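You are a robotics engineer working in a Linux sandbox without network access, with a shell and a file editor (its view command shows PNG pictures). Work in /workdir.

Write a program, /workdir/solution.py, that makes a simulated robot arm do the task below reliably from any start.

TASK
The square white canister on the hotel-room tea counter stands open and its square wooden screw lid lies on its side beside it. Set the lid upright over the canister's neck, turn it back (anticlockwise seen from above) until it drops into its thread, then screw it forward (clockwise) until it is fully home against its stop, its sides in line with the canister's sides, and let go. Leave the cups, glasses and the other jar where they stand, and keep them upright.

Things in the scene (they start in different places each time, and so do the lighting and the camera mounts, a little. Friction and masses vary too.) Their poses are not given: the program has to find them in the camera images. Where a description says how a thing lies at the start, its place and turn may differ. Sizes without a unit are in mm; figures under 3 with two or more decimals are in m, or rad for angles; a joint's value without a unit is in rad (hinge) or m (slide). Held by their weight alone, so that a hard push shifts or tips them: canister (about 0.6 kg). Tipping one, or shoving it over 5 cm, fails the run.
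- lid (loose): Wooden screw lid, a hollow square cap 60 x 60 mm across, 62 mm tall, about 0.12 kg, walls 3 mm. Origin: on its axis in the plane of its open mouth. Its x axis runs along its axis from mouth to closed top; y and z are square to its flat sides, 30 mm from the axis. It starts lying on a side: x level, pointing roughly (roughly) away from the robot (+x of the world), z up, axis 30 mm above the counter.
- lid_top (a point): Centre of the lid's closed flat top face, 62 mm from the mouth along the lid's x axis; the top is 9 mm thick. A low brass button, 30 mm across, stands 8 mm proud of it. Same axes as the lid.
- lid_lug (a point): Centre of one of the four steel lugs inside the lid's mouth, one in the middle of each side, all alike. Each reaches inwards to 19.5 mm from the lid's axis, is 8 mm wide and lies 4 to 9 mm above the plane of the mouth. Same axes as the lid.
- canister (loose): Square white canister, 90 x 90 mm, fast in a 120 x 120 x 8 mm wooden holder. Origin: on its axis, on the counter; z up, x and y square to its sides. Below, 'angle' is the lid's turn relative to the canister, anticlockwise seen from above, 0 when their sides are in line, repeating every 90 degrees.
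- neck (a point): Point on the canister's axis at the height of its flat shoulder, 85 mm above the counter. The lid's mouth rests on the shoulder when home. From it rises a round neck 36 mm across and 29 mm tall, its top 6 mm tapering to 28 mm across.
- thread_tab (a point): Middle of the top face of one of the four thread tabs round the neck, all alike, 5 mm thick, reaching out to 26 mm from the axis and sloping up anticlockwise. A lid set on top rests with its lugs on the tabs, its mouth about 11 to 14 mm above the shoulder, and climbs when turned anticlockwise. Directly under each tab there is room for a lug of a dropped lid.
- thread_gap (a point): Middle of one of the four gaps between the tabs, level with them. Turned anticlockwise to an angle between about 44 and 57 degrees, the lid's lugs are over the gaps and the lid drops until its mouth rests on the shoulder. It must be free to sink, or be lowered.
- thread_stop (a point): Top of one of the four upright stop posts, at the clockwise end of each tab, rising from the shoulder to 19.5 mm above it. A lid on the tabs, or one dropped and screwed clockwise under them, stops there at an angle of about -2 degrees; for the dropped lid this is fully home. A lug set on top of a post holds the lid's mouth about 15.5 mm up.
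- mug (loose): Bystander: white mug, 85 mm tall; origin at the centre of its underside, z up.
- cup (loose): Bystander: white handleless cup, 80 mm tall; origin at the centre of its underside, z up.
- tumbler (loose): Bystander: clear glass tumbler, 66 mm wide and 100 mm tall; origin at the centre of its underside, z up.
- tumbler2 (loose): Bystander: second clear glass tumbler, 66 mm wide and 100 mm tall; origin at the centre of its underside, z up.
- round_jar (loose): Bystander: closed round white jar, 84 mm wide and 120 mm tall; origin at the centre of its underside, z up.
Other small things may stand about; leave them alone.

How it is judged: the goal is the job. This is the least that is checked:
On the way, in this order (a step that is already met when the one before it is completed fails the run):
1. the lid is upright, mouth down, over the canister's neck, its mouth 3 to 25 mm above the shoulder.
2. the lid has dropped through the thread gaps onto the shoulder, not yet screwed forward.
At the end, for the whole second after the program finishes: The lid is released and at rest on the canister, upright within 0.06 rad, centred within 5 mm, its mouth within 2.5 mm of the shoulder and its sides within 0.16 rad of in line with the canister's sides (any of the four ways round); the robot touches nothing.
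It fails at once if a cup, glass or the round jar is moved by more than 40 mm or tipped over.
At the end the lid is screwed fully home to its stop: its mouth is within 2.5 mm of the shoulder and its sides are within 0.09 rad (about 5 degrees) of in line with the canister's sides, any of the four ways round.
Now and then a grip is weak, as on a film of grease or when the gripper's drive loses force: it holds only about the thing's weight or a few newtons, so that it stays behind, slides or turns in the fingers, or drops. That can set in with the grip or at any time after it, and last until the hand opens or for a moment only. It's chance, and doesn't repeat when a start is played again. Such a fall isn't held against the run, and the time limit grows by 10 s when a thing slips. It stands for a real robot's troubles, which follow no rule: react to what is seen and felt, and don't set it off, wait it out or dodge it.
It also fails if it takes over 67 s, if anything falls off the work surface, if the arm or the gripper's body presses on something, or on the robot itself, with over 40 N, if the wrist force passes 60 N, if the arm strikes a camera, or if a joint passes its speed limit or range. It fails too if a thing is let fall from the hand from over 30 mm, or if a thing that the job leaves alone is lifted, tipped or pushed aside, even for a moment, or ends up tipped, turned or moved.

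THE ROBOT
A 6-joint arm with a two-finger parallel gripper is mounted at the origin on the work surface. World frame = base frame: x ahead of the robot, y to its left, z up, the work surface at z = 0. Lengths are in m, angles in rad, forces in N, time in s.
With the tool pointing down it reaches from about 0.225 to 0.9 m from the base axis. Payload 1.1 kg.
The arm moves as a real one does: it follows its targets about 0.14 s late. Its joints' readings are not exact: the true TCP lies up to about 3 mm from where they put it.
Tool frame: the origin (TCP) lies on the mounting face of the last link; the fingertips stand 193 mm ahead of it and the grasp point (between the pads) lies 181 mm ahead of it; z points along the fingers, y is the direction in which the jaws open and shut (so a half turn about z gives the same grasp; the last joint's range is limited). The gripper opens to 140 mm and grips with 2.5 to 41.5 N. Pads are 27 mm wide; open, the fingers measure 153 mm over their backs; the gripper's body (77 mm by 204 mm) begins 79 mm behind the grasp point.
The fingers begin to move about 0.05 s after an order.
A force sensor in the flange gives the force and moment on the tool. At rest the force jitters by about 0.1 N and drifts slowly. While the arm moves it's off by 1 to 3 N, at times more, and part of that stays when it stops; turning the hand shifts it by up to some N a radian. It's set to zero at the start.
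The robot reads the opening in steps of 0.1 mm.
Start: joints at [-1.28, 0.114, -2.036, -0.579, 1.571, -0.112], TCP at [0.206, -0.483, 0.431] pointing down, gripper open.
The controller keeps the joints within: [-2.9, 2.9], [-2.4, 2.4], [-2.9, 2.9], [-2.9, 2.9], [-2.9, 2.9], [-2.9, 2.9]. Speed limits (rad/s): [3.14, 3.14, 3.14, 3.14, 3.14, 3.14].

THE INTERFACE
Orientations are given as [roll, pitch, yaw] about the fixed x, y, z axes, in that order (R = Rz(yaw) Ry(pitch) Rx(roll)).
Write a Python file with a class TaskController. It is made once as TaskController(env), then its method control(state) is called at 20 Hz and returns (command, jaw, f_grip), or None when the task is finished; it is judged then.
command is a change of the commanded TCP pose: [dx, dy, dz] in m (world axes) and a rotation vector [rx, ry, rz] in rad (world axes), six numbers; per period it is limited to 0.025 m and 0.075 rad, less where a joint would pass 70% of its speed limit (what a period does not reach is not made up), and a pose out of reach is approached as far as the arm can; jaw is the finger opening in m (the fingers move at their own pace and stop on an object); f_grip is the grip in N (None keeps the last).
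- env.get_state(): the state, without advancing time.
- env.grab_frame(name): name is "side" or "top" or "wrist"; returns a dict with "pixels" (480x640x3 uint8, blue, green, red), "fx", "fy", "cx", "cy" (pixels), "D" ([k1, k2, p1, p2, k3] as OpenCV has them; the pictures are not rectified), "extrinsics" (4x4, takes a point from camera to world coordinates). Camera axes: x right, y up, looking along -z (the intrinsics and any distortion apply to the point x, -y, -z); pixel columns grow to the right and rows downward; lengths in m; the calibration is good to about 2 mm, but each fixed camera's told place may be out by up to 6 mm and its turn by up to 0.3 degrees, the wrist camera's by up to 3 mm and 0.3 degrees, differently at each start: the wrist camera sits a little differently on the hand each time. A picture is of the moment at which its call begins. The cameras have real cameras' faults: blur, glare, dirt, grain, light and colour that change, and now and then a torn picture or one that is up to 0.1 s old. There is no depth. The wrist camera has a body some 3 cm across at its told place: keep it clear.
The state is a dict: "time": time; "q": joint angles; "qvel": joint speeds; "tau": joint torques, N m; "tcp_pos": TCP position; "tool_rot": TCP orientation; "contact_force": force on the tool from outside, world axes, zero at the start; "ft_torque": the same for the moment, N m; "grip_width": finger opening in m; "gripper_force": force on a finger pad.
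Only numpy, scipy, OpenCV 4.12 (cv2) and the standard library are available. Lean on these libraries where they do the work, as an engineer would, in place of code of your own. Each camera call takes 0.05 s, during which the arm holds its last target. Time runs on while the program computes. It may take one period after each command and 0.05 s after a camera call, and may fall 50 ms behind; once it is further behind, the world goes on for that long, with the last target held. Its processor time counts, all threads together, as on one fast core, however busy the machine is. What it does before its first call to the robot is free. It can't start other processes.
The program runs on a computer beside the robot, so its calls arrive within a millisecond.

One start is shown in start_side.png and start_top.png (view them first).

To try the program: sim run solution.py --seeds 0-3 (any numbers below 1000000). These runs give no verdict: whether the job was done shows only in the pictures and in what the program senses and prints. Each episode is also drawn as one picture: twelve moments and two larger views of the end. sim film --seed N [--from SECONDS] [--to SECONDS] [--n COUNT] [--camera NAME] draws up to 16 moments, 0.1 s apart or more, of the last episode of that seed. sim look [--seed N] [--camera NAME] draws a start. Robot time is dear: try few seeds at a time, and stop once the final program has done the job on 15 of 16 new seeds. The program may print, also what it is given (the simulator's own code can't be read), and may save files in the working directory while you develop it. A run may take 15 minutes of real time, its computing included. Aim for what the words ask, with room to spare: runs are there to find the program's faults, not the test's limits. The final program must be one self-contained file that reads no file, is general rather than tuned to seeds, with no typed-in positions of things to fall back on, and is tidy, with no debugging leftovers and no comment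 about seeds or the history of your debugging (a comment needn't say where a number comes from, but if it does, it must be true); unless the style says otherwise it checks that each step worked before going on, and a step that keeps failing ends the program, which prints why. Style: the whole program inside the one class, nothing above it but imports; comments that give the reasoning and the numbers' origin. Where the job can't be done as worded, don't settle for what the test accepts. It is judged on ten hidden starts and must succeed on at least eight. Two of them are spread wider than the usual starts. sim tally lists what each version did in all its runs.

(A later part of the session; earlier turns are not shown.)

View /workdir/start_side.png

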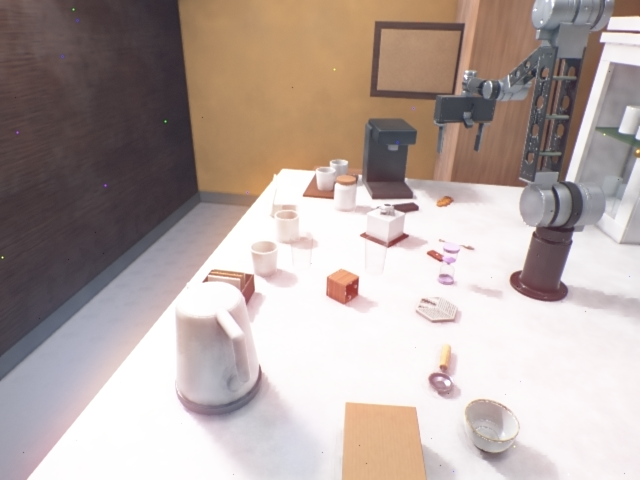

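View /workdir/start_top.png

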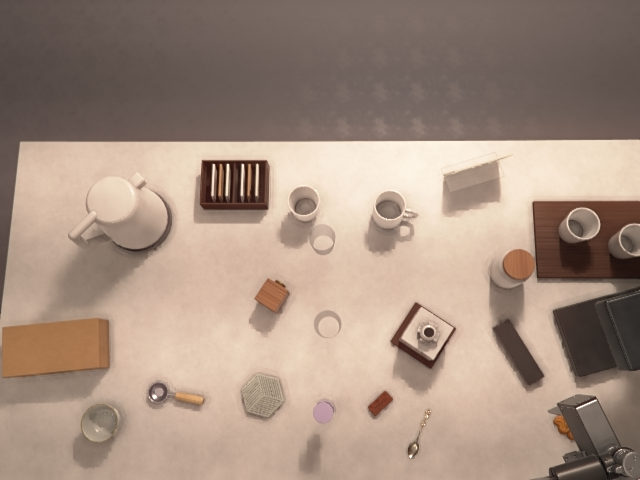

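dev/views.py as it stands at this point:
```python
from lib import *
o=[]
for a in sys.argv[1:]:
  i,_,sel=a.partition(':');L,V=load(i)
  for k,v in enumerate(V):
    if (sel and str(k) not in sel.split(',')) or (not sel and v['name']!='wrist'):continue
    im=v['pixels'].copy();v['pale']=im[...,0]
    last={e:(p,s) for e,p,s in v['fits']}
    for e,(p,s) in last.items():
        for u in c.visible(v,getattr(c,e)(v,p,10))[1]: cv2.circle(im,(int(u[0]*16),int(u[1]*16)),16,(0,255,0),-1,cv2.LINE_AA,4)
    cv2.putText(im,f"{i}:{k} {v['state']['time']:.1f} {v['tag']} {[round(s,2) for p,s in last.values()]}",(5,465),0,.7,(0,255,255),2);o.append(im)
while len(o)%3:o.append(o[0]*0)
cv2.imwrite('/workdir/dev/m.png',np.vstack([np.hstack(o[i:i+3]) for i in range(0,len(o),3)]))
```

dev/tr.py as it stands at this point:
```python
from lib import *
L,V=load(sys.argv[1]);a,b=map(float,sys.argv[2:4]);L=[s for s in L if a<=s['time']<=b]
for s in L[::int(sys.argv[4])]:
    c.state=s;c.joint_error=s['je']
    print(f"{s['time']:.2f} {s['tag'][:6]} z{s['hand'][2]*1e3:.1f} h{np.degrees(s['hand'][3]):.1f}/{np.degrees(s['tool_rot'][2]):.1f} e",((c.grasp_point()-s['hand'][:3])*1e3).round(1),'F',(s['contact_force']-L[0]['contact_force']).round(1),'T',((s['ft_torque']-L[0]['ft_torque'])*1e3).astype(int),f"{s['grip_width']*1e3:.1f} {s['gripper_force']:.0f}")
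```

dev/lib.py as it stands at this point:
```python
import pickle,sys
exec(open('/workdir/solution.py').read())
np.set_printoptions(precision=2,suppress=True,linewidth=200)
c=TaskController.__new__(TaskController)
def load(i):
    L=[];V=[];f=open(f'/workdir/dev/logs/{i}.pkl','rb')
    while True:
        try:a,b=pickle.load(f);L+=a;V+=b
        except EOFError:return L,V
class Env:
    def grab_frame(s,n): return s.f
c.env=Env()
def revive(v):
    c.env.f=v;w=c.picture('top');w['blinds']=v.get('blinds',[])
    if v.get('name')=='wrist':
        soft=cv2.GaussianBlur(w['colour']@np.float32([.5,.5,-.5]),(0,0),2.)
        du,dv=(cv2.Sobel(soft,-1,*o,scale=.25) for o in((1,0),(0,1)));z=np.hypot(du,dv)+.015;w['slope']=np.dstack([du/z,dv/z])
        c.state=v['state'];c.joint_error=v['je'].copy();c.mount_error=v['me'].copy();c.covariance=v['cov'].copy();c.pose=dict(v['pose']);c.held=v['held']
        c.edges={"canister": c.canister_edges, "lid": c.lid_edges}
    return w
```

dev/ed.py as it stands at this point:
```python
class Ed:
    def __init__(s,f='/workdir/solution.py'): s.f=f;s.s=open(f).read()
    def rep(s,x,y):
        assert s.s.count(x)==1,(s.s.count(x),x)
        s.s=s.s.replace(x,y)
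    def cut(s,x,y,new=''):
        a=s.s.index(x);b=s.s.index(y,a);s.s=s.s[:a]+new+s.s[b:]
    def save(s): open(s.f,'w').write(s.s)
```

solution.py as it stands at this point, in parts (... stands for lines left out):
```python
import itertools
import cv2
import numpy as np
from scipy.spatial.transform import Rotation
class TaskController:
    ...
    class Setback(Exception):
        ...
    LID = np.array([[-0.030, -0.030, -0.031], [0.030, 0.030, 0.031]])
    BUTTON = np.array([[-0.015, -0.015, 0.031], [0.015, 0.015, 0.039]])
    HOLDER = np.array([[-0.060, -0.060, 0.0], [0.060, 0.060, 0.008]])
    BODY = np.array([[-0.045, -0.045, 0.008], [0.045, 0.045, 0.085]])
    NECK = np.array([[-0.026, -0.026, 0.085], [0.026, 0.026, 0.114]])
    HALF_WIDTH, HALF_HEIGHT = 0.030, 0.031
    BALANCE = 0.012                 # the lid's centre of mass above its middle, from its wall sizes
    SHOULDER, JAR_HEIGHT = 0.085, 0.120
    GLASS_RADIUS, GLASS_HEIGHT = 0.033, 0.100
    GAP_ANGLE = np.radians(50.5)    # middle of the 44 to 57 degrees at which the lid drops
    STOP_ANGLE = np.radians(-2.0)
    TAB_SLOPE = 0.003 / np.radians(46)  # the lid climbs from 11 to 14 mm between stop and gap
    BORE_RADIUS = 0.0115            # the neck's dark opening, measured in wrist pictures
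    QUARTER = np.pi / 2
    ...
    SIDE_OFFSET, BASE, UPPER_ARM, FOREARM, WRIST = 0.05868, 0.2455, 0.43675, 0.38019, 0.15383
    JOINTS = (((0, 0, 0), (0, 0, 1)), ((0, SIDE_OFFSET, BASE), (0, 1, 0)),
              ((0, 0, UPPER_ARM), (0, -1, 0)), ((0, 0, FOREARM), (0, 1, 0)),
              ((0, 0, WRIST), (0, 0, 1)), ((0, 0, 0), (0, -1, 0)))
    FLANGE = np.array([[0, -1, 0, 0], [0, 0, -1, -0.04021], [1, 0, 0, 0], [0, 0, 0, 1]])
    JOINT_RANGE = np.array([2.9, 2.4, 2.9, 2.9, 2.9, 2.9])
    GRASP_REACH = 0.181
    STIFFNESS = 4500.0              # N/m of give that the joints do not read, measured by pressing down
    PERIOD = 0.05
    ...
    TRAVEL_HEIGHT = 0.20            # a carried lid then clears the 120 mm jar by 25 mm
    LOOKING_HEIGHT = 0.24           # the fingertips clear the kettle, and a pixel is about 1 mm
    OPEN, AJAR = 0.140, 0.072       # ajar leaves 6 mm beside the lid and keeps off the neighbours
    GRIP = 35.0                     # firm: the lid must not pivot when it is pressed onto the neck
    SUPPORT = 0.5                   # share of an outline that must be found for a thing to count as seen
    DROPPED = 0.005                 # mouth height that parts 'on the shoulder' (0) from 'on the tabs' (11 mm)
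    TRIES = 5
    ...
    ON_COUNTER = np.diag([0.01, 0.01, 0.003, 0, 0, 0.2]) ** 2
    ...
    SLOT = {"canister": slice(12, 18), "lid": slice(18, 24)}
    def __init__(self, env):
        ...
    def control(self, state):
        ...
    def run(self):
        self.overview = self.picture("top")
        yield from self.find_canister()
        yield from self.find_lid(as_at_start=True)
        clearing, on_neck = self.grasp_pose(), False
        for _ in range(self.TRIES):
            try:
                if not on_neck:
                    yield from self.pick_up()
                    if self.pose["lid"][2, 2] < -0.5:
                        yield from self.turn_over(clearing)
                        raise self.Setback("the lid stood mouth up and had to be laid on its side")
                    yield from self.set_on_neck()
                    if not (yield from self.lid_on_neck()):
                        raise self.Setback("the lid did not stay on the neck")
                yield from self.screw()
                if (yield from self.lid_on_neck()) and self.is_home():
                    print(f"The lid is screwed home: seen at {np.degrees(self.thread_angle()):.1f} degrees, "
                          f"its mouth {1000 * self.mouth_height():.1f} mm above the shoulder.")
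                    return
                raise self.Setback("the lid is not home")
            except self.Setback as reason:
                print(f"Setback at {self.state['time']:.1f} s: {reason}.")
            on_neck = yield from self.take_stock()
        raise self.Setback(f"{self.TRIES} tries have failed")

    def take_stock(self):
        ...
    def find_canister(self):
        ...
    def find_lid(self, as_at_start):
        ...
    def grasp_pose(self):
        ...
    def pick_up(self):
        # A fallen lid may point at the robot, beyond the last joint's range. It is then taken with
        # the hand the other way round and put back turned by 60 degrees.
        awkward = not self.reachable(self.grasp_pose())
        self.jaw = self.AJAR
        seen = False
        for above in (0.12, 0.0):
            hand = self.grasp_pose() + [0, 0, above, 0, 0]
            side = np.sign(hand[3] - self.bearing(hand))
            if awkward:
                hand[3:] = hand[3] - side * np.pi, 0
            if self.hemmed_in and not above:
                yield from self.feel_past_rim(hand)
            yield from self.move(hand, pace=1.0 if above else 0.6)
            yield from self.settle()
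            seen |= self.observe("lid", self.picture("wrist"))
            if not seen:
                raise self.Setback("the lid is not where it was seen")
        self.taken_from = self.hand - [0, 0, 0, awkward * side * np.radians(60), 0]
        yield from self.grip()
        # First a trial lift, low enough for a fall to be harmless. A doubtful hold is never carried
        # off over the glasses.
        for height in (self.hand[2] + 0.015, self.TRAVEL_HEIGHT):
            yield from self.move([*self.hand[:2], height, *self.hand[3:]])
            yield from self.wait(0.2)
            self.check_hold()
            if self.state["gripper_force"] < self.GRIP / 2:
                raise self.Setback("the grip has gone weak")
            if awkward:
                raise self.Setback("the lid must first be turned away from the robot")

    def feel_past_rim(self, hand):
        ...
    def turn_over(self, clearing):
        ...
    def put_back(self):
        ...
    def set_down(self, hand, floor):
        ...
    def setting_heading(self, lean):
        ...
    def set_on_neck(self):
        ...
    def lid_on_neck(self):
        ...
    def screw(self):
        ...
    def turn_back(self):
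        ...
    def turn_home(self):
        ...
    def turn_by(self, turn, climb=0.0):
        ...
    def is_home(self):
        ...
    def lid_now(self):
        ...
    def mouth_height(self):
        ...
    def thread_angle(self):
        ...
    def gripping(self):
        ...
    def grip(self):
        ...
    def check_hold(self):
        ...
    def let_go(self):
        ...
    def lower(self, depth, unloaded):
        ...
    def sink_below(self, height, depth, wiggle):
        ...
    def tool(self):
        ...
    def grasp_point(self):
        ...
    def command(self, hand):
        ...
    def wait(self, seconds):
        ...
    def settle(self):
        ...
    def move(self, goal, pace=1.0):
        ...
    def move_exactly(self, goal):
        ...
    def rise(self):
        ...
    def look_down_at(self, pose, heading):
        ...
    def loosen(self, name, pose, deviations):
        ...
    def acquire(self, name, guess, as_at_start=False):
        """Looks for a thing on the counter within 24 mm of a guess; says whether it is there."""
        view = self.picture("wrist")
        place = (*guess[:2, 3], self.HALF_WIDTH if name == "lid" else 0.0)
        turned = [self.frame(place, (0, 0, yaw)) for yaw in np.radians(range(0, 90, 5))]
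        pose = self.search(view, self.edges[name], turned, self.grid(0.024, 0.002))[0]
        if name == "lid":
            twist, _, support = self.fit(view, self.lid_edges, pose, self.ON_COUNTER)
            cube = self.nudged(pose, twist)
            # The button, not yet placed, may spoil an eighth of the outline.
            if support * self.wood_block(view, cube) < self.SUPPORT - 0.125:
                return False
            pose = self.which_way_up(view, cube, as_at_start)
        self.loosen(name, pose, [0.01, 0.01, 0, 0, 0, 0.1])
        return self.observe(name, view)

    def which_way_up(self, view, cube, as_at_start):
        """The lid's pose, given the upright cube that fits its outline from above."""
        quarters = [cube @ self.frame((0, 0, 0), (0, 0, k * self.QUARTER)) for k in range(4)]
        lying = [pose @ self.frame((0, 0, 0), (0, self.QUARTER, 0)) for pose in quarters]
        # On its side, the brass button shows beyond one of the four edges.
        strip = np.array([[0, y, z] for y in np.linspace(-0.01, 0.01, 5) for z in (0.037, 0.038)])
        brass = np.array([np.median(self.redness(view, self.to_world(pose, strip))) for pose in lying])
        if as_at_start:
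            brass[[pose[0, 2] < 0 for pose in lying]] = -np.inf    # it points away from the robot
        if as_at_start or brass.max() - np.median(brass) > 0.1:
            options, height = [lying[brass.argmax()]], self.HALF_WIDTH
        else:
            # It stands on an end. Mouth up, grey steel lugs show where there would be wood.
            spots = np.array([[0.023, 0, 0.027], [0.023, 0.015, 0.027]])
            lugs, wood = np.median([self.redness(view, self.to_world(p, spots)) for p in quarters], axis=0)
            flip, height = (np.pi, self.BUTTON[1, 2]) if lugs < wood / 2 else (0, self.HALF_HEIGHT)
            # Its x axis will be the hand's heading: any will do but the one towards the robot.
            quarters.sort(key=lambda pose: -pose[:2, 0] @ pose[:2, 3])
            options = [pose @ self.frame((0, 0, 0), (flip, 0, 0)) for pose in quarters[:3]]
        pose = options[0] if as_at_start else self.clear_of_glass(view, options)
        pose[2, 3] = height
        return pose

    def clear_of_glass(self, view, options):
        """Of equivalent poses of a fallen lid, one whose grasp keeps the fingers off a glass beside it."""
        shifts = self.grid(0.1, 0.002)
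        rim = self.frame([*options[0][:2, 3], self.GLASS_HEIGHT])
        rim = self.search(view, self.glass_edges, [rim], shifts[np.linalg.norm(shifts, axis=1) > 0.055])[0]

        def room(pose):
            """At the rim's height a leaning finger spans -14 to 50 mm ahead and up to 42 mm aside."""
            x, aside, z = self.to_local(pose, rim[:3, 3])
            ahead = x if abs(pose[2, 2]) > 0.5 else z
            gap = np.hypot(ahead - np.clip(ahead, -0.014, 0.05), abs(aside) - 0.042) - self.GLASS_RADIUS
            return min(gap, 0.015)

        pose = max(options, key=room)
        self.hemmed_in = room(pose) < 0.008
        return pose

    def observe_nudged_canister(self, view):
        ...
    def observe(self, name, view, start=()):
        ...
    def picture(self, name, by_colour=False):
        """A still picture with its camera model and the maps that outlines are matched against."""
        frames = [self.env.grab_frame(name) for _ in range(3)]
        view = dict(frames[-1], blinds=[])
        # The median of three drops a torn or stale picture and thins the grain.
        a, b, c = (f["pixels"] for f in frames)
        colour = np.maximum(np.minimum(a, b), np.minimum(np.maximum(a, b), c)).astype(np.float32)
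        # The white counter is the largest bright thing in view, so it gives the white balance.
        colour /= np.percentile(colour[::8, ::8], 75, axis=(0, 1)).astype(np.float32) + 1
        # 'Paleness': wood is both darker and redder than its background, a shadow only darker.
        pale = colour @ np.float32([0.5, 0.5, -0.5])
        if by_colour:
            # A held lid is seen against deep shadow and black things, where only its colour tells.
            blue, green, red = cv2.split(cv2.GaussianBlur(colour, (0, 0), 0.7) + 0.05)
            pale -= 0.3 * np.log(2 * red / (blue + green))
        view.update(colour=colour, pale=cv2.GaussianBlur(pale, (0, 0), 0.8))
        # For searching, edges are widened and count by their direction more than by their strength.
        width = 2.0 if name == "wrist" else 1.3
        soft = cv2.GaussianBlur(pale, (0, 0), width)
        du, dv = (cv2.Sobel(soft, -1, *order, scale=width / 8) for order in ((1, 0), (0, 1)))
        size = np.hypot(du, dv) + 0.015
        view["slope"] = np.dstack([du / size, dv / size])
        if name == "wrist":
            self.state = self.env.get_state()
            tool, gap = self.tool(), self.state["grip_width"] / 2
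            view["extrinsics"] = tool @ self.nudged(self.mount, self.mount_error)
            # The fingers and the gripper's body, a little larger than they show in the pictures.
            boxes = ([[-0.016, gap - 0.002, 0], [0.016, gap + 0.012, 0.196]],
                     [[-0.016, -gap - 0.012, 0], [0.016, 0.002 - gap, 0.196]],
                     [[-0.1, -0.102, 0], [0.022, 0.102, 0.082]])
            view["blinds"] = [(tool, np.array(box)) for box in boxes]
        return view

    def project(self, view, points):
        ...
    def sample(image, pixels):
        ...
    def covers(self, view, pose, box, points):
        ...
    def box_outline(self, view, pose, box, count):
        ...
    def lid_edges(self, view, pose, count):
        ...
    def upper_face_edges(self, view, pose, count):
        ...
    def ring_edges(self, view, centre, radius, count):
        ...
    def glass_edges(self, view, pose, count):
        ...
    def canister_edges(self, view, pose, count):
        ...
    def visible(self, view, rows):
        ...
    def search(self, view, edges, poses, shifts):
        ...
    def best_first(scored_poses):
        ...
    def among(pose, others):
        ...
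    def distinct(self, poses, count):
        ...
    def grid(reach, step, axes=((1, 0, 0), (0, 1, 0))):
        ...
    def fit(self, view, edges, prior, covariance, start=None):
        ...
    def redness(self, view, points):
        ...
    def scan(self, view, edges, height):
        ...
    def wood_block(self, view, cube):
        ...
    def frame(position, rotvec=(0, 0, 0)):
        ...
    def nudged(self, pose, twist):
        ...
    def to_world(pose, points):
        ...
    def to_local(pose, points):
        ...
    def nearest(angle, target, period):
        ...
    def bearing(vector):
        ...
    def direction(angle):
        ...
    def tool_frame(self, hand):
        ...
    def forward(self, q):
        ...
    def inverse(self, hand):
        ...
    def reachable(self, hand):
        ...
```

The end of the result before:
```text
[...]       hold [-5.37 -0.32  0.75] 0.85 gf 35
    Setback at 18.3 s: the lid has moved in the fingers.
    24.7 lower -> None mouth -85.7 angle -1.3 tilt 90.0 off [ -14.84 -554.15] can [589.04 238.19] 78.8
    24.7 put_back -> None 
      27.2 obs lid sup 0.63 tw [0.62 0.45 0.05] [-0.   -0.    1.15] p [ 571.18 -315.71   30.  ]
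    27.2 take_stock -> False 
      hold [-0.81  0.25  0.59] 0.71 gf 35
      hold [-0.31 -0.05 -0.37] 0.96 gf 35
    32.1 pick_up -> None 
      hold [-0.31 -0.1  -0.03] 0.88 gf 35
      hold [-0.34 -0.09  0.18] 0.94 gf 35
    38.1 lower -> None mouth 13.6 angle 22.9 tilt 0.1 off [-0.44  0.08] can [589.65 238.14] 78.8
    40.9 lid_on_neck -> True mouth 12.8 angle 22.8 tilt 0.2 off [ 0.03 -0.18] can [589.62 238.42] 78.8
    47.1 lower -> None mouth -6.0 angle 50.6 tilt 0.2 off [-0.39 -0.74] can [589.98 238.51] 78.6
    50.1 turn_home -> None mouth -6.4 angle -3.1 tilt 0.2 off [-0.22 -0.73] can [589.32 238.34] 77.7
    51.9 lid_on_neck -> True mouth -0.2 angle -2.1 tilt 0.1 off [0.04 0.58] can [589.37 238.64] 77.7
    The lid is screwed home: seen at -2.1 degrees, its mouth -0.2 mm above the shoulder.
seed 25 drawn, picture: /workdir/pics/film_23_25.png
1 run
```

```bash
cd /workdir; python3 dev/views.py 21:3,4,5; python3 dev/tr.py 21 10.6 12.6 4; python3 dev/tr.py 21 44.5 47.2 8; sim film --seed 25 --from 11.5 --to 52 --n 2 --camera top;  sim film --seed 25 --from 11.2 --to 12 --n 2 --camera side
```

View /workdir/dev/m.png

```text
10.62 pick_u z48.0 h19.6/19.7 e [-0.2  1.  18.1] F [0. 0. 0.] T [0 0 0] 72.0 0
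10.82 pick_u z47.0 h19.6/19.7 e [0.  1.  1.5] F [-0.7  0.6  1.4] T [-21  -2   0] 72.0 0
11.03 pick_u z47.0 h19.6/19.6 e [0.9 0.6 1.3] F [-0.9  0.5  0.9] T [-11  -8  -3] 72.0 0
11.22 pick_u z47.0 h19.6/19.6 e [0.7 0.2 1.3] F [-0.3  0.5  1.2] T [-27  -4  -2] 72.0 0
11.43 pick_u z47.0 h19.6/19.6 e [0.3 0.1 0.6] F [-0.6  0.5  0.9] T [-27  -1  -8] 72.0 0
11.78 pick_u z47.0 h19.6/19.6 e [0.3 0.1 0.5] F [-0.4  0.7  0.5] T [ 19 -23 -13] 59.9 35
11.97 pick_u z47.0 h19.6/19.6 e [0.3 0.1 0.4] F [-0.6  0.7  1.8] T [  5  87 -38] 59.9 35
12.18 pick_u z58.6 h19.6/19.6 e [  0.2   0.2 -11.1] F [-0.2  0.5 -0.7] T [ -6 -68   4] 59.9 35
12.38 pick_u z62.0 h19.6/19.6 e [-0.7  0.7 -4.4] F [ 0.3 -0.3 -1.2] T [  7 -21  -7] 59.9 35
44.53  z142.2 h129.3/129.3 e [-0.4  0.2  0.2] F [0. 0. 0.] T [0 0 0] 59.9 11
45.08 lower z138.6 h129.3/129.3 e [0.2 0.3 3.9] F [ 0.4 -0.3  0.1] T [ 7 15 -9] 59.9 11
45.48 lower z133.8 h129.3/129.3 e [0.  0.2 2.9] F [0.9 0.2 0.1] T [-15  27  -8] 59.9 11
45.88 lower z129.0 h129.3/129.3 e [-0.1  0.1  2.7] F [0.7 0.4 0.5] T [-10   6  -9] 59.9 11
46.28 lower z124.2 h129.3/129.3 e [0.5 0.3 3.4] F [ 0.9 -0.5  2.5] T [-58  83 -13] 59.9 11
46.68 lower z120.6 h129.3/129.3 e [0.1 0.4 1.8] F [1.  0.6 2.3] T [  96 -139  -11] 59.9 11
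47.08 turn_h z120.6 h129.2/129.3 e [-0.1  0.4  0.6] F [ 1.6 -0.3  2.3] T [ 117 -121  -19] 59.9 11
picture: /workdir/pics/part_0_25.png
picture: /workdir/pics/part_1_25.png
```

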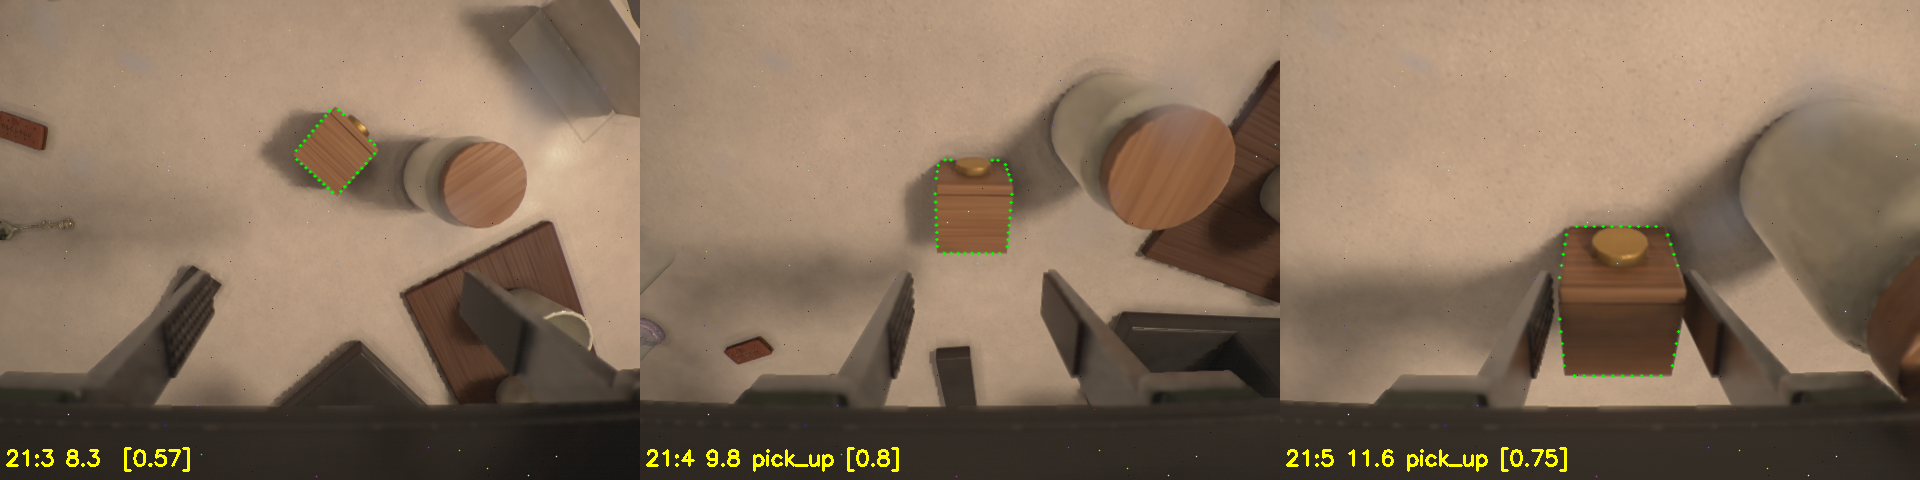

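```bash
cd /workdir; cat > dev/t8.py <<'E'
from lib import *
R={}
for i in (0,2,4,5,6,11,12,13,14,15,16,17,18,19,20,21):
  for k,v in enumerate(load(i)[1]):
    P=[(p,s) for e,p,s in v['fits'] if e=='lid_edges']
    if P and P[-1][1]>.5 and v['held'] is None:
      r=[]
      for bc in(False,True):
        c.env.f=v;w=c.picture('top',bc);w['blinds']=v['blinds'];r.append(c.fit(w,c.lid_edges,P[-1][0],np.diag([.001]*3+[.003,.003,.02])**2)[2])
      R.setdefault(v['tag'] if v['tag'] in('pick_up','lid_on_neck') else 'acq',[]).append(r)
for t,r in R.items():print(t,len(r),np.percentile(r,[0,10,50],axis=0).T)
E
python3 dev/t8.py
```

```text
acq 25 [[0.57 0.95 0.98]
 [0.78 0.99 1.  ]]
pick_up 47 [[0.53 0.67 0.8 ]
 [0.6  0.73 0.85]]
lid_on_neck 25 [[0.71 0.76 0.83]
 [0.72 0.78 0.89]]
```

```bash
cd /workdir; cat > dev/edit9.py <<'E'
from ed import Ed
e=Ed()
e.rep('''is there."""
        view = self.picture("wrist")''','''is there."""
        view = self.picture("wrist", by_colour=name == "lid")''')
e.rep('self.observe("lid", self.picture("wrist"))','self.observe("lid", self.picture("wrist", by_colour=True))')
e.rep("self.clear_of_glass(view, options)","self.clear_of_glass(options)")
e.rep("def clear_of_glass(self, view, options)","def clear_of_glass(self, options)")
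e.rep("        shifts = self.grid(0.1, 0.002)",'        view, shifts = self.picture("wrist"), self.grid(0.1, 0.002)')
e.rep("# A held lid is seen against deep","# The lid is often seen against deep")
e.save()
E
python3 dev/edit9.py; sed -n '/def sink_below/,$p' solution.py; sim run solution.py --seeds 100 > dev/o.txt; cat dev/o.txt; grep -q "screwed home" dev/o.txt && sim run solution.py --seeds 101-104
```

```text
    def sink_below(self, height, depth, wiggle):
        """Lowers the lid; while its mouth is held above the height, wiggles it under a 3 N push."""
        unloaded = self.state["contact_force"][2]
        yield from self.lower(depth, unloaded)
        if self.mouth_height() < height:
            return True
        steps = list(np.diff(wiggle, axis=0))
        while steps and self.gripping():
            push = self.state["contact_force"][2] - unloaded
            if self.mouth_height() + max(push, 0) / self.STIFFNESS < height:
                yield from self.lower(0.006, unloaded)
                return True
            descent = np.clip(0.00012 * (3 - push), -0.0004, 0.0004)
            # The wiggle pauses whenever the lid is free to sink.
            yield self.command(self.hand + (steps.pop(0) if push > 1 else 0) - [0, 0, descent, 0, 0])
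        return False

    # ------------------------------------------------------------------ motion

    def tool(self):
        """Best estimate of the true TCP pose."""
        return self.forward(self.state["q"] + self.joint_error)[0]

    def grasp_point(self):
        return self.to_world(self.tool(), np.array([0, 0, self.GRASP_REACH]))

    def command(self, hand):
        """One period's command towards a hand pose, allowing for the joints' reading errors."""
        target = self.forward(self.inverse(hand) - self.joint_error)[0]
        turn = Rotation.from_matrix(target[:3, :3] @ self.target[:3, :3].T).as_rotvec()
        change = np.r_[target[:3, 3] - self.target[:3, 3], turn]
        self.hand, self.target = hand, target
        return change, self.jaw, self.GRIP

    def wait(self, seconds):
        for _ in range(round(seconds / self.PERIOD)):
            yield self.command(self.hand)

    def settle(self):
        """Waits out the arm's 0.14 s lag, and then (at most 0.5 s) until it stands still."""
        yield from self.wait(0.2)
        for _ in range(10):
            before = self.grasp_point()
            yield self.command(self.hand)
            if np.linalg.norm(self.grasp_point() - before) < 0.0001:
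                return

    def move(self, goal, pace=1.0):
        """A straight, smoothly started and ended move to a hand pose."""
        start, span = self.hand, np.array(goal) - self.hand
        knots = np.linspace(0, 1, 16)
        hands = start + knots[:, None] * span
        joints = np.array([self.inverse(hand) for hand in hands])
        if not np.all(np.abs(joints) < self.JOINT_RANGE - 0.02):
            raise self.Setback("the arm cannot reach where it has to go")
        tcp = np.array([self.tool_frame(hand)[:3, 3] for hand in hands])
        # Periods for each piece at about 80% of the interface's limits, so no command is cut short.
        periods = np.maximum(np.linalg.norm(np.diff(tcp, axis=0), axis=1) / 0.02,
                             np.abs(np.diff(joints, axis=0)).max(1) / 0.085)
        clock = np.r_[0, np.cumsum(np.maximum(periods, np.hypot(*span[3:]) * knots[1] / 0.06))] / pace
        progress = np.interp(np.arange(1, clock[-1] + 1.001), clock, knots)
        ramp = np.hanning(12 if clock[-1] > 3 else 8)[1:-1]
        for share in np.cumsum(np.convolve(np.diff(np.r_[0, progress]), ramp / ramp.sum())):
            yield self.command(start + share * span)

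    def move_exactly(self, goal):
        """A move, then a trim for the half millimetre by which the arm sags off its target."""
        yield from self.move(goal)
        yield from self.settle()
        yield self.command(self.hand + np.r_[np.clip(self.hand[:3] - self.grasp_point(), -0.002, 0.002), 0, 0])
        yield from self.wait(0.2)

    def rise(self):
        if self.hand[2] < self.TRAVEL_HEIGHT:
            yield from self.move([*self.hand[:2], self.TRAVEL_HEIGHT, *self.hand[3:]])

    def look_down_at(self, pose, heading):
        """Brings the wrist camera, which sits 75 mm off the tool's axis, straight over a thing."""
        outward = self.bearing(pose[:, 3])
        heading = np.clip(heading, outward - self.QUARTER, outward + self.QUARTER)
        place = pose[:2, 3] - 0.075 * np.array([np.cos(heading), np.sin(heading)])
        yield from self.move([*place, self.LOOKING_HEIGHT, heading, 0])
        yield from self.settle()

    # ------------------------------------------------------------------ estimation

    def loosen(self, name, pose, deviations):
        """Starts a thing's estimate afresh, because it is newly found or may have been moved."""
        slot = self.SLOT[name]
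        self.pose[name] = pose
        self.covariance[slot, :] = self.covariance[:, slot] = 0
        self.covariance[slot, slot] = np.diag(deviations) ** 2

    def acquire(self, name, guess, as_at_start=False):
        """Looks for a thing on the counter within 24 mm of a guess; says whether it is there."""
        view = self.picture("wrist", by_colour=name == "lid")
        place = (*guess[:2, 3], self.HALF_WIDTH if name == "lid" else 0.0)
        turned = [self.frame(place, (0, 0, yaw)) for yaw in np.radians(range(0, 90, 5))]
        pose = self.search(view, self.edges[name], turned, self.grid(0.024, 0.002))[0]
        if name == "lid":
            twist, _, support = self.fit(view, self.lid_edges, pose, self.ON_COUNTER)
            cube = self.nudged(pose, twist)
            # The button, not yet placed, may spoil an eighth of the outline.
            if support * self.wood_block(view, cube) < self.SUPPORT - 0.125:
                return False
            pose = self.which_way_up(view, cube, as_at_start)
        self.loosen(name, pose, [0.01, 0.01, 0, 0, 0, 0.1])
        return self.observe(name, view)

    def which_way_up(self, view, cube, as_at_start):
        """The lid's pose, given the upright cube that fits its outline from above."""
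        quarters = [cube @ self.frame((0, 0, 0), (0, 0, k * self.QUARTER)) for k in range(4)]
        lying = [pose @ self.frame((0, 0, 0), (0, self.QUARTER, 0)) for pose in quarters]
        # On its side, the brass button shows beyond one of the four edges.
        strip = np.array([[0, y, z] for y in np.linspace(-0.01, 0.01, 5) for z in (0.037, 0.038)])
        brass = np.array([np.median(self.redness(view, self.to_world(pose, strip))) for pose in lying])
        if as_at_start:
            brass[[pose[0, 2] < 0 for pose in lying]] = -np.inf    # it points away from the robot
        if as_at_start or brass.max() - np.median(brass) > 0.1:
            options, height = [lying[brass.argmax()]], self.HALF_WIDTH
        else:
            # It stands on an end. Mouth up, grey steel lugs show where there would be wood.
            spots = np.array([[0.023, 0, 0.027], [0.023, 0.015, 0.027]])
            lugs, wood = np.median([self.redness(view, self.to_world(p, spots)) for p in quarters], axis=0)
            flip, height = (np.pi, self.BUTTON[1, 2]) if lugs < wood / 2 else (0, self.HALF_HEIGHT)
            # Its x axis will be the hand's heading: any will do but the one towards the robot.
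            quarters.sort(key=lambda pose: -pose[:2, 0] @ pose[:2, 3])
            options = [pose @ self.frame((0, 0, 0), (flip, 0, 0)) for pose in quarters[:3]]
        pose = options[0] if as_at_start else self.clear_of_glass(options)
        pose[2, 3] = height
        return pose

    def clear_of_glass(self, options):
        """Of equivalent poses of a fallen lid, one whose grasp keeps the fingers off a glass beside it."""
        view, shifts = self.picture("wrist"), self.grid(0.1, 0.002)
        rim = self.frame([*options[0][:2, 3], self.GLASS_HEIGHT])
        rim = self.search(view, self.glass_edges, [rim], shifts[np.linalg.norm(shifts, axis=1) > 0.055])[0]

        def room(pose):
            """At the rim's height a leaning finger spans -14 to 50 mm ahead and up to 42 mm aside."""
            x, aside, z = self.to_local(pose, rim[:3, 3])
            ahead = x if abs(pose[2, 2]) > 0.5 else z
            gap = np.hypot(ahead - np.clip(ahead, -0.014, 0.05), abs(aside) - 0.042) - self.GLASS_RADIUS
            return min(gap, 0.015)

        pose = max(options, key=room)
        self.hemmed_in = room(pose) < 0.008
        return pose

    def observe_nudged_canister(self, view):
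        """Measures the canister again after contact, leaving out what the lid hides."""
        view = dict(view, blinds=view["blinds"] + [(self.lid_now(), 1.15 * self.LID)])
        old = self.pose["canister"]
        turned = [old @ self.frame((0, 0, 0), (0, 0, yaw)) for yaw in np.radians(range(-20, 21, 2))]
        start = self.search(view, self.canister_edges, turned, self.grid(0.009, 0.0015))
        self.loosen("canister", old, [0.003, 0.003, 0, 0, 0, 0.1])
        self.observe("canister", view, start[:1])

    def observe(self, name, view, start=()):
        """Kalman update from a thing's outline in a wrist picture; says whether it was seen."""
        pose = self.pose[name]
        tool, hinges = self.forward(self.state["q"] + self.joint_error)
        # How the thing seems to move for each unknown: against the camera, or by itself.
        effect = np.zeros((6, 24))
        effect[:3, :3] = -tool[:3, :3]
        pivots = [(view["extrinsics"][:3, 3], axis) for axis in tool[:3, :3].T] + hinges
        for column, (place, axis) in enumerate(pivots, start=3):
            effect[:, column] = -np.r_[np.cross(axis, pose[:3, 3] - place), axis]
        effect[:, self.SLOT[name]] = np.eye(6)
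        # 0.3 mm and 2 mrad a picture are allowed for what the model leaves out.
        spread = effect @ self.covariance @ effect.T + np.diag([0.0003] * 3 + [0.002] * 3) ** 2
        across = view["extrinsics"][:3, :2].T
        start = start or self.search(view, self.edges[name], [pose], self.grid(0.008, 0.001, across))
        twist, info, support = self.fit(view, self.edges[name], pose, spread, *start)
        if support < self.SUPPORT:
            return False
        shared = self.covariance @ effect.T
        change = shared @ np.linalg.solve(spread, twist)
        self.covariance -= shared @ np.linalg.solve(np.eye(6) + info @ spread, info) @ shared.T
        self.mount_error += change[:6]
        self.joint_error += change[6:12]
        for thing in self.pose:
            self.pose[thing] = self.nudged(self.pose[thing], change[self.SLOT[thing]])
        return True

    # ------------------------------------------------------------------ pictures

    def picture(self, name, by_colour=False):
        """A still picture with its camera model and the maps that outlines are matched against."""
        frames = [self.env.grab_frame(name) for _ in range(3)]
        view = dict(frames[-1], blinds=[])
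        # The median of three drops a torn or stale picture and thins the grain.
        a, b, c = (f["pixels"] for f in frames)
        colour = np.maximum(np.minimum(a, b), np.minimum(np.maximum(a, b), c)).astype(np.float32)
        # The white counter is the largest bright thing in view, so it gives the white balance.
        colour /= np.percentile(colour[::8, ::8], 75, axis=(0, 1)).astype(np.float32) + 1
        # 'Paleness': wood is both darker and redder than its background, a shadow only darker.
        pale = colour @ np.float32([0.5, 0.5, -0.5])
        if by_colour:
            # The lid is often seen against deep shadow and black things, where only its colour tells.
            blue, green, red = cv2.split(cv2.GaussianBlur(colour, (0, 0), 0.7) + 0.05)
            pale -= 0.3 * np.log(2 * red / (blue + green))
        view.update(colour=colour, pale=cv2.GaussianBlur(pale, (0, 0), 0.8))
        # For searching, edges are widened and count by their direction more than by their strength.
        width = 2.0 if name == "wrist" else 1.3
        soft = cv2.GaussianBlur(pale, (0, 0), width)
        du, dv = (cv2.Sobel(soft, -1, *order, scale=width / 8) for order in ((1, 0), (0, 1)))
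        size = np.hypot(du, dv) + 0.015
        view["slope"] = np.dstack([du / size, dv / size])
        if name == "wrist":
            self.state = self.env.get_state()
            tool, gap = self.tool(), self.state["grip_width"] / 2
            view["extrinsics"] = tool @ self.nudged(self.mount, self.mount_error)
            # The fingers and the gripper's body, a little larger than they show in the pictures.
            boxes = ([[-0.016, gap - 0.002, 0], [0.016, gap + 0.012, 0.196]],
                     [[-0.016, -gap - 0.012, 0], [0.016, 0.002 - gap, 0.196]],
                     [[-0.1, -0.102, 0], [0.022, 0.102, 0.082]])
            view["blinds"] = [(tool, np.array(box)) for box in boxes]
        return view

    def project(self, view, points):
        """Pixels of world points, of any array shape (cv2.projectPoints is too slow for a search)."""
        local = self.to_local(view["extrinsics"].astype(points.dtype), points)
        x, y = -local[..., 0] / local[..., 2], local[..., 1] / local[..., 2]
        k1, k2, p1, p2, k3 = map(float, view["D"])
        r2 = x * x + y * y
        gain = 1 + r2 * (k1 + r2 * (k2 + r2 * k3)) + 2 * (p1 * y + p2 * x)
        return np.stack([view["fx"] * (x * gain + p2 * r2) + view["cx"],
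                         view["fy"] * (y * gain + p1 * r2) + view["cy"]], axis=-1)

    @staticmethod
    def sample(image, pixels):
        return cv2.remap(image, pixels.astype(np.float32), None, cv2.INTER_LINEAR,
                         borderMode=cv2.BORDER_REPLICATE)

    def covers(self, view, pose, box, points):
        """Which of the world points fall inside the box's outline in the picture."""
        eye = self.to_local(pose, view["extrinsics"][:3, 3])
        crossings = (box[:, None] - eye) / (self.to_local(pose, points) - eye + 1e-12)
        return np.maximum(crossings.min(0).max(1), 0) < crossings.max(0).min(1)

    def box_outline(self, view, pose, box, count):
        """Rows of (world point, outward direction), about count to each edge of a box's outline."""
        eye = self.to_local(pose, view["extrinsics"][:3, 3])
        facing, size = (eye < box[0], eye > box[1]), box[1] - box[0]
        rows = []
        for along, i, j in itertools.product(range(3), (0, 1), (0, 1)):
            a, b = (along + 1) % 3, (along + 2) % 3
            if facing[i][a] != facing[j][b]:
                across = np.array([eye[b] - box[j, b], box[i, a] - eye[a]])
                # Edges that are short, or seen end on, get fewer points.
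                share = size[along] / size.max() * np.linalg.norm(across) / np.linalg.norm(eye)
                edge = np.zeros((max(1, round(count * share)), 6))
                edge[:, along] = np.linspace(*box[:, along], len(edge) + 2)[1:-1]
                edge[:, a], edge[:, b] = box[i, a], box[j, b]
                edge[:, [3 + a, 3 + b]] = across * np.sign(across @ [i - 0.5, j - 0.5])
                rows.append(edge)
        rows = np.vstack(rows)
        return np.hstack([self.to_world(pose, rows[:, :3]), rows[:, 3:] @ pose[:3, :3].T])

    def lid_edges(self, view, pose, count):
        """The lid's outline as rows of (world point, direction from dark to pale)."""
        rows = self.box_outline(view, pose, self.LID, count)
        return rows[~self.covers(view, pose, self.BUTTON, rows[:, :3])]

    def upper_face_edges(self, view, pose, count):
        """An upright lid's upper face alone: at a grazing angle its sides may mirror the counter."""
        return self.box_outline(view, pose, np.array([self.LID[1] * [-1, -1, 0.99], self.LID[1]]), count)

    def ring_edges(self, view, centre, radius, count):
        """A level circle, darker inside than out."""
        spokes = np.array([self.direction(a) for a in np.linspace(0, 2 * np.pi, count, endpoint=False)])
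        rim = centre + radius * spokes
        return np.hstack([rim, np.cross(np.cross([0, 0, 1], spokes), view["extrinsics"][:3, 3] - rim)])

    def glass_edges(self, view, pose, count):
        return self.ring_edges(view, pose[:3, 3], self.GLASS_RADIUS, 8 * count)

    def canister_edges(self, view, pose, count):
        """The canister's outline. White on white does not show: only holder and bore count."""
        holder = self.box_outline(view, pose, self.HOLDER, count)
        body = self.box_outline(view, pose, self.BODY, count) * [1, 1, 1, -1, -1, -1]
        # A strip of holder under 2 mm wide is lost in the blur.
        margin = np.array([[-0.002, -0.002, 0], [0.002, 0.002, 0]])
        rows = np.vstack([holder[~self.covers(view, pose, self.BODY + margin, holder[:, :3])],
                          body[self.covers(view, pose, self.HOLDER - margin, body[:, :3])]])
        bore = self.ring_edges(view, self.to_world(pose, self.NECK[1] * [0, 0, 1]), self.BORE_RADIUS, 2 * count)
        return np.vstack([rows[~self.covers(view, pose, self.NECK, rows[:, :3])], bore])

    def visible(self, view, rows):
        """The edge points in sight: place, pixel, unit normal, and pixels along it per m moved."""
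        pixels = self.project(view, rows[:, :3])
        keep = np.all((pixels > 6) & (pixels < np.array(view["pale"].shape[::-1]) - 6), axis=1)
        for pose, box in view["blinds"]:
            keep &= ~self.covers(view, pose, box, rows[:, :3])
        points, outward, pixels = rows[keep, :3], rows[keep, 3:], pixels[keep]
        rate = (self.project(view, points[:, None] + 1e-5 * np.eye(3)) - pixels[:, None]) / 1e-5
        # 'outward' is square to both the edge and the line of sight, so its part along the
        # picture's axes is the edge's normal there.
        normals = outward @ view["extrinsics"][:3, :2] * [1, -1]
        normals /= np.linalg.norm(normals, axis=1, keepdims=True)
        return points, pixels, normals, np.einsum("nij,nj->ni", rate, normals)

    def search(self, view, edges, poses, shifts):
        """Each pose moved by whichever of the shifts suits the picture best; best pose first."""
        found = []
        for pose in poses:
            points, _, normals, _ = self.visible(view, edges(view, pose, 5))
            if len(points) >= 8:
                pixels = self.project(view, np.float32(points) + np.float32(shifts)[:, None])
                slopes = self.sample(view["slope"], pixels).reshape(len(shifts), -1)
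                scores = slopes @ np.float32(normals).ravel() / (len(points) + 2)
                found.append((scores.max(), self.frame(shifts[scores.argmax()]) @ pose))
        return self.best_first(found)

    @staticmethod
    def best_first(scored_poses):
        return [pose for _, pose in sorted(scored_poses, key=lambda entry: -entry[0])]

    @staticmethod
    def among(pose, others):
        return any(np.linalg.norm((pose - other)[:3, 3]) < 0.02 for other in others)

    def distinct(self, poses, count):
        """The first few of the poses that are in different places."""
        kept = []
        for pose in poses:
            if len(kept) < count and not self.among(pose, kept):
                kept.append(pose)
        return kept

    @staticmethod
    def grid(reach, step, axes=((1, 0, 0), (0, 1, 0))):
        ticks = np.arange(-reach, reach + step / 2, step)
        return np.array(list(itertools.product(ticks, ticks))) @ np.array(axes)

    def fit(self, view, edges, prior, covariance, start=None):
        """Pulls an outline onto the picture's edges, by robust Gauss-Newton steps against a prior.

        Returns the twist from the prior pose, the information matrix that the picture adds, and the
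        support: the share of the outline that ends up on a clear edge.
        """
        start = prior if start is None else start
        turn = Rotation.from_matrix(start[:3, :3] @ prior[:3, :3].T).as_rotvec()
        # A seventh unknown: glare and blur let the pale side eat into the dark by some 0.4 pixel.
        unknown = np.r_[start[:3, 3] - prior[:3, 3], turn, 0.0]
        spread = np.pad(covariance, (0, 1))
        spread[6, 6] = 0.4 ** 2
        for reach in (5, 4, 3, 2.5, 2.5):
            pose = self.nudged(prior, unknown[:6])
            points, pixels, normals, rate = self.visible(view, edges(view, pose, 20))
            if len(points) < 20:
                return np.zeros(6), np.zeros((6, 6)), 0.0
            steps = np.arange(-reach - 1, reach + 1.1, 0.5)
            profile = self.sample(view["pale"], pixels[:, None] + normals[:, None] * steps[:, None])
            rise = profile[:, 2:] - profile[:, :-2]
            peak = rise[:, 1:-1].argmax(1) + 1
            before, top, after = (rise[np.arange(len(peak)), peak + k] for k in (-1, 0, 1))
            vertex = (after - before) / np.maximum(2 * top - before - after, 1e-6)
            miss = steps[peak + 1] + 0.25 * np.clip(vertex, -1, 1) - unknown[6]
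            clear = np.clip(top / 0.03, 0, 1)
            # Neighbouring points err alike, so each counts as good to 0.7 pixel only.
            weight = clear ** 2 / (1 + (miss / (0.25 * reach)) ** 2) / 0.7 ** 2
            jacobian = np.column_stack([rate, np.cross(points - pose[:3, 3], rate), np.ones(len(rate))])
            weighted = jacobian.T * weight
            info = weighted @ jacobian
            unknown = np.linalg.solve(np.eye(7) + spread @ info,
                                      spread @ (weighted @ miss + info @ unknown))
        info = info[:6, :6] - np.outer(info[:6, 6], info[6, :6]) / (info[6, 6] + 1 / spread[6, 6])
        return unknown[:6], info, float(np.mean(clear * (np.abs(miss) < 1.0)))

    def redness(self, view, points):
        """How much redder than the counter the picture is at each of some world points."""
        blue, green, red = self.sample(view["colour"], self.project(view, points)[None])[0].T + 0.03
        return np.log(2 * red / (blue + green))

    def scan(self, view, edges, height):
        """(support, upright pose) of what looks like a thing, in front of the arm and within its reach."""
        # Within a tile of 0.15 m the outline hardly changes its shape, and need only be shifted.
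        tiles = [tile + [0, 0, height] for tile in self.grid(0.75, 0.15)
                 if 0.225 < np.hypot(*tile[:2]) < 0.9 and tile[0] > 0.6 * abs(tile[1])]
        poses = [self.frame(tile, (0, 0, yaw)) for tile in tiles for yaw in np.radians(range(0, 90, 10))]
        places = self.distinct(self.search(view, edges, poses, self.grid(0.075, 0.006)), 16)
        fits = [self.fit(view, edges, pose, self.ON_COUNTER) for pose in places]
        return [(support, self.nudged(pose, twist)) for pose, (twist, _, support) in zip(places, fits)]

    def wood_block(self, view, cube):
        """0 to 1: wood all over the top and none round about, unlike the corner of a box or a tray."""
        spots = self.grid(0.06, 0.006)
        distance = np.abs(spots).max(1)
        top = self.redness(view, self.to_world(cube, spots[distance < 0.025] + [0, 0, self.HALF_WIDTH]))
        around = self.redness(view, self.to_world(cube, spots[distance > 0.05]))
        # Even in the worst glare met, wood was still 0.05 redder than the counter beside it.
        halfway = np.median(around) + max(0.02, (np.median(top) - np.median(around)) / 2)
        return np.mean(top > halfway) ** 2 * np.mean(around < halfway)

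    # ------------------------------------------------------------------ geometry

    @staticmethod
    def frame(position, rotvec=(0, 0, 0)):
        pose = np.eye(4)
        pose[:3, :3] = cv2.Rodrigues(np.array(rotvec, float))[0]
        pose[:3, 3] = position
        return pose

    def nudged(self, pose, twist):
        """The pose shifted by twist[:3] and turned about its own origin by twist[3:] (world axes)."""
        moved = self.frame(pose[:3, 3] + twist[:3], twist[3:])
        moved[:3, :3] = moved[:3, :3] @ pose[:3, :3]
        return moved

    @staticmethod
    def to_world(pose, points):
        return points @ pose[:3, :3].T + pose[:3, 3]

    @staticmethod
    def to_local(pose, points):
        return (points - pose[:3, 3]) @ pose[:3, :3]

    @staticmethod
    def nearest(angle, target, period):
        """The equivalent of an angle, repeating every period, that lies nearest to the target."""
        return angle + period * np.round((target - angle) / period)

    @staticmethod
    def bearing(vector):
        return np.arctan2(vector[1], vector[0])

    @staticmethod
    def direction(angle):
        return np.array([np.cos(angle), np.sin(angle), 0.0])

    def tool_frame(self, hand):
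        """TCP pose for a hand pose."""
        tool = np.eye(4)
        tool[:3, :3] = Rotation.from_euler("xyz", [np.pi, -hand[4], hand[3]]).as_matrix()
        tool[:3, 3] = hand[:3] - self.GRASP_REACH * tool[:3, 2]
        return tool

    def forward(self, q):
        """TCP pose, and each joint's (place, axis), for joint angles q."""
        pose, hinges = np.eye(4), []
        for angle, (offset, axis) in zip(q, self.JOINTS):
            pose = pose @ self.frame(offset, np.multiply(axis, angle))
            hinges.append((pose[:3, 3], pose[:3, :3] @ axis))
        return pose @ self.FLANGE, hinges

    def inverse(self, hand):
        """Joint angles for a hand pose, elbow and wrist as at the start; NaN if out of reach."""
        wrist = self.tool_frame(hand) @ np.linalg.inv(self.FLANGE)
        side = min(1.0, self.SIDE_OFFSET / np.hypot(*wrist[:2, 3]))
        q1 = self.bearing(wrist[:, 3]) - np.arcsin(side)
        wrist = self.frame((0, 0, -self.BASE), (0, 0, -q1)) @ wrist
        pitch, q5, roll = Rotation.from_matrix(wrist[:3, :3]).as_euler("YZY")
        pitch = self.nearest(pitch, self.QUARTER, 2 * np.pi)
        out, up = wrist[0, 3] - self.WRIST * np.sin(pitch), wrist[2, 3] - self.WRIST * np.cos(pitch)
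        a, b = self.UPPER_ARM, self.FOREARM
        cosine = (out ** 2 + up ** 2 - a ** 2 - b ** 2) / (2 * a * b)
        bend = np.arccos(cosine) if abs(cosine) < 1 else np.nan
        q2 = np.arctan2(out, up) - np.arctan2(b * np.sin(bend), a + b * np.cos(bend))
        return np.array([q1, q2, -bend, pitch - q2 - bend, q5, -roll])

    def reachable(self, hand):
        """Inside the joints' ranges, and clear of the straight elbow and the straight wrist."""
        q = self.inverse(hand)
        return bool(np.all(np.abs(q) < self.JOINT_RANGE - 0.04) and q[2] < -0.25 and q[4] > 0.25)

seed 100: ran (44.3 s, 1.05 s of it while the program computed)
  peaks (forces smoothed over 0.04 s; joint_speed as a share of its limit): {'wrist_N': 7.01, 'joint_speed': 0.51}
  printed:
    Setback at 13.0 s: the lid has moved in the fingers.
    The lid is screwed home: seen at -0.3 degrees, its mouth -0.2 mm above the shoulder.
seed 100 drawn, picture: /workdir/pics/film_24_100.png
1 run
seed 101: ran (34.86 s, 1.06 s of it while the program computed)
  peaks (forces smoothed over 0.04 s; joint_speed as a share of its limit): {'wrist_N': 7.07, 'joint_speed': 0.55}
  printed:
    The lid is screwed home: seen at -1.7 degrees, its mouth -0.1 mm above the shoulder.
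seed 102: ran (34.43 s, 1.07 s of it while the program computed)
  peaks (forces smoothed over 0.04 s; joint_speed as a share of its limit): {'wrist_N': 5.54, 'joint_speed': 0.5}
  printed:
    The lid is screwed home: seen at -2.1 degrees, its mouth 0.4 mm above the shoulder.
seed 103: ran (35.66 s, 1.06 s of it while the program computed)
  peaks (forces smoothed over 0.04 s; joint_speed as a share of its limit): {'wrist_N': 4.1, 'joint_speed': 0.56}
  printed:
    The lid is screwed home: seen at -1.8 degrees, its mouth -0.6 mm above the shoulder.
seed 104: ran (33.94 s, 1.09 s of it while the program computed)
  peaks (forces smoothed over 0.04 s; joint_speed as a share of its limit): {'wrist_N': 4.96, 'joint_speed': 0.45}
  printed:
    The lid is screwed home: seen at -2.0 degrees, its mouth 0.5 mm above the shoulder.
seed 101 drawn, picture: /workdir/pics/film_28_101.png
seed 102 drawn, picture: /workdir/pics/film_28_102.png
seed 103 drawn, picture: /workdir/pics/film_28_103.png
seed 104 drawn, picture: /workdir/pics/film_28_104.png
4 run
```

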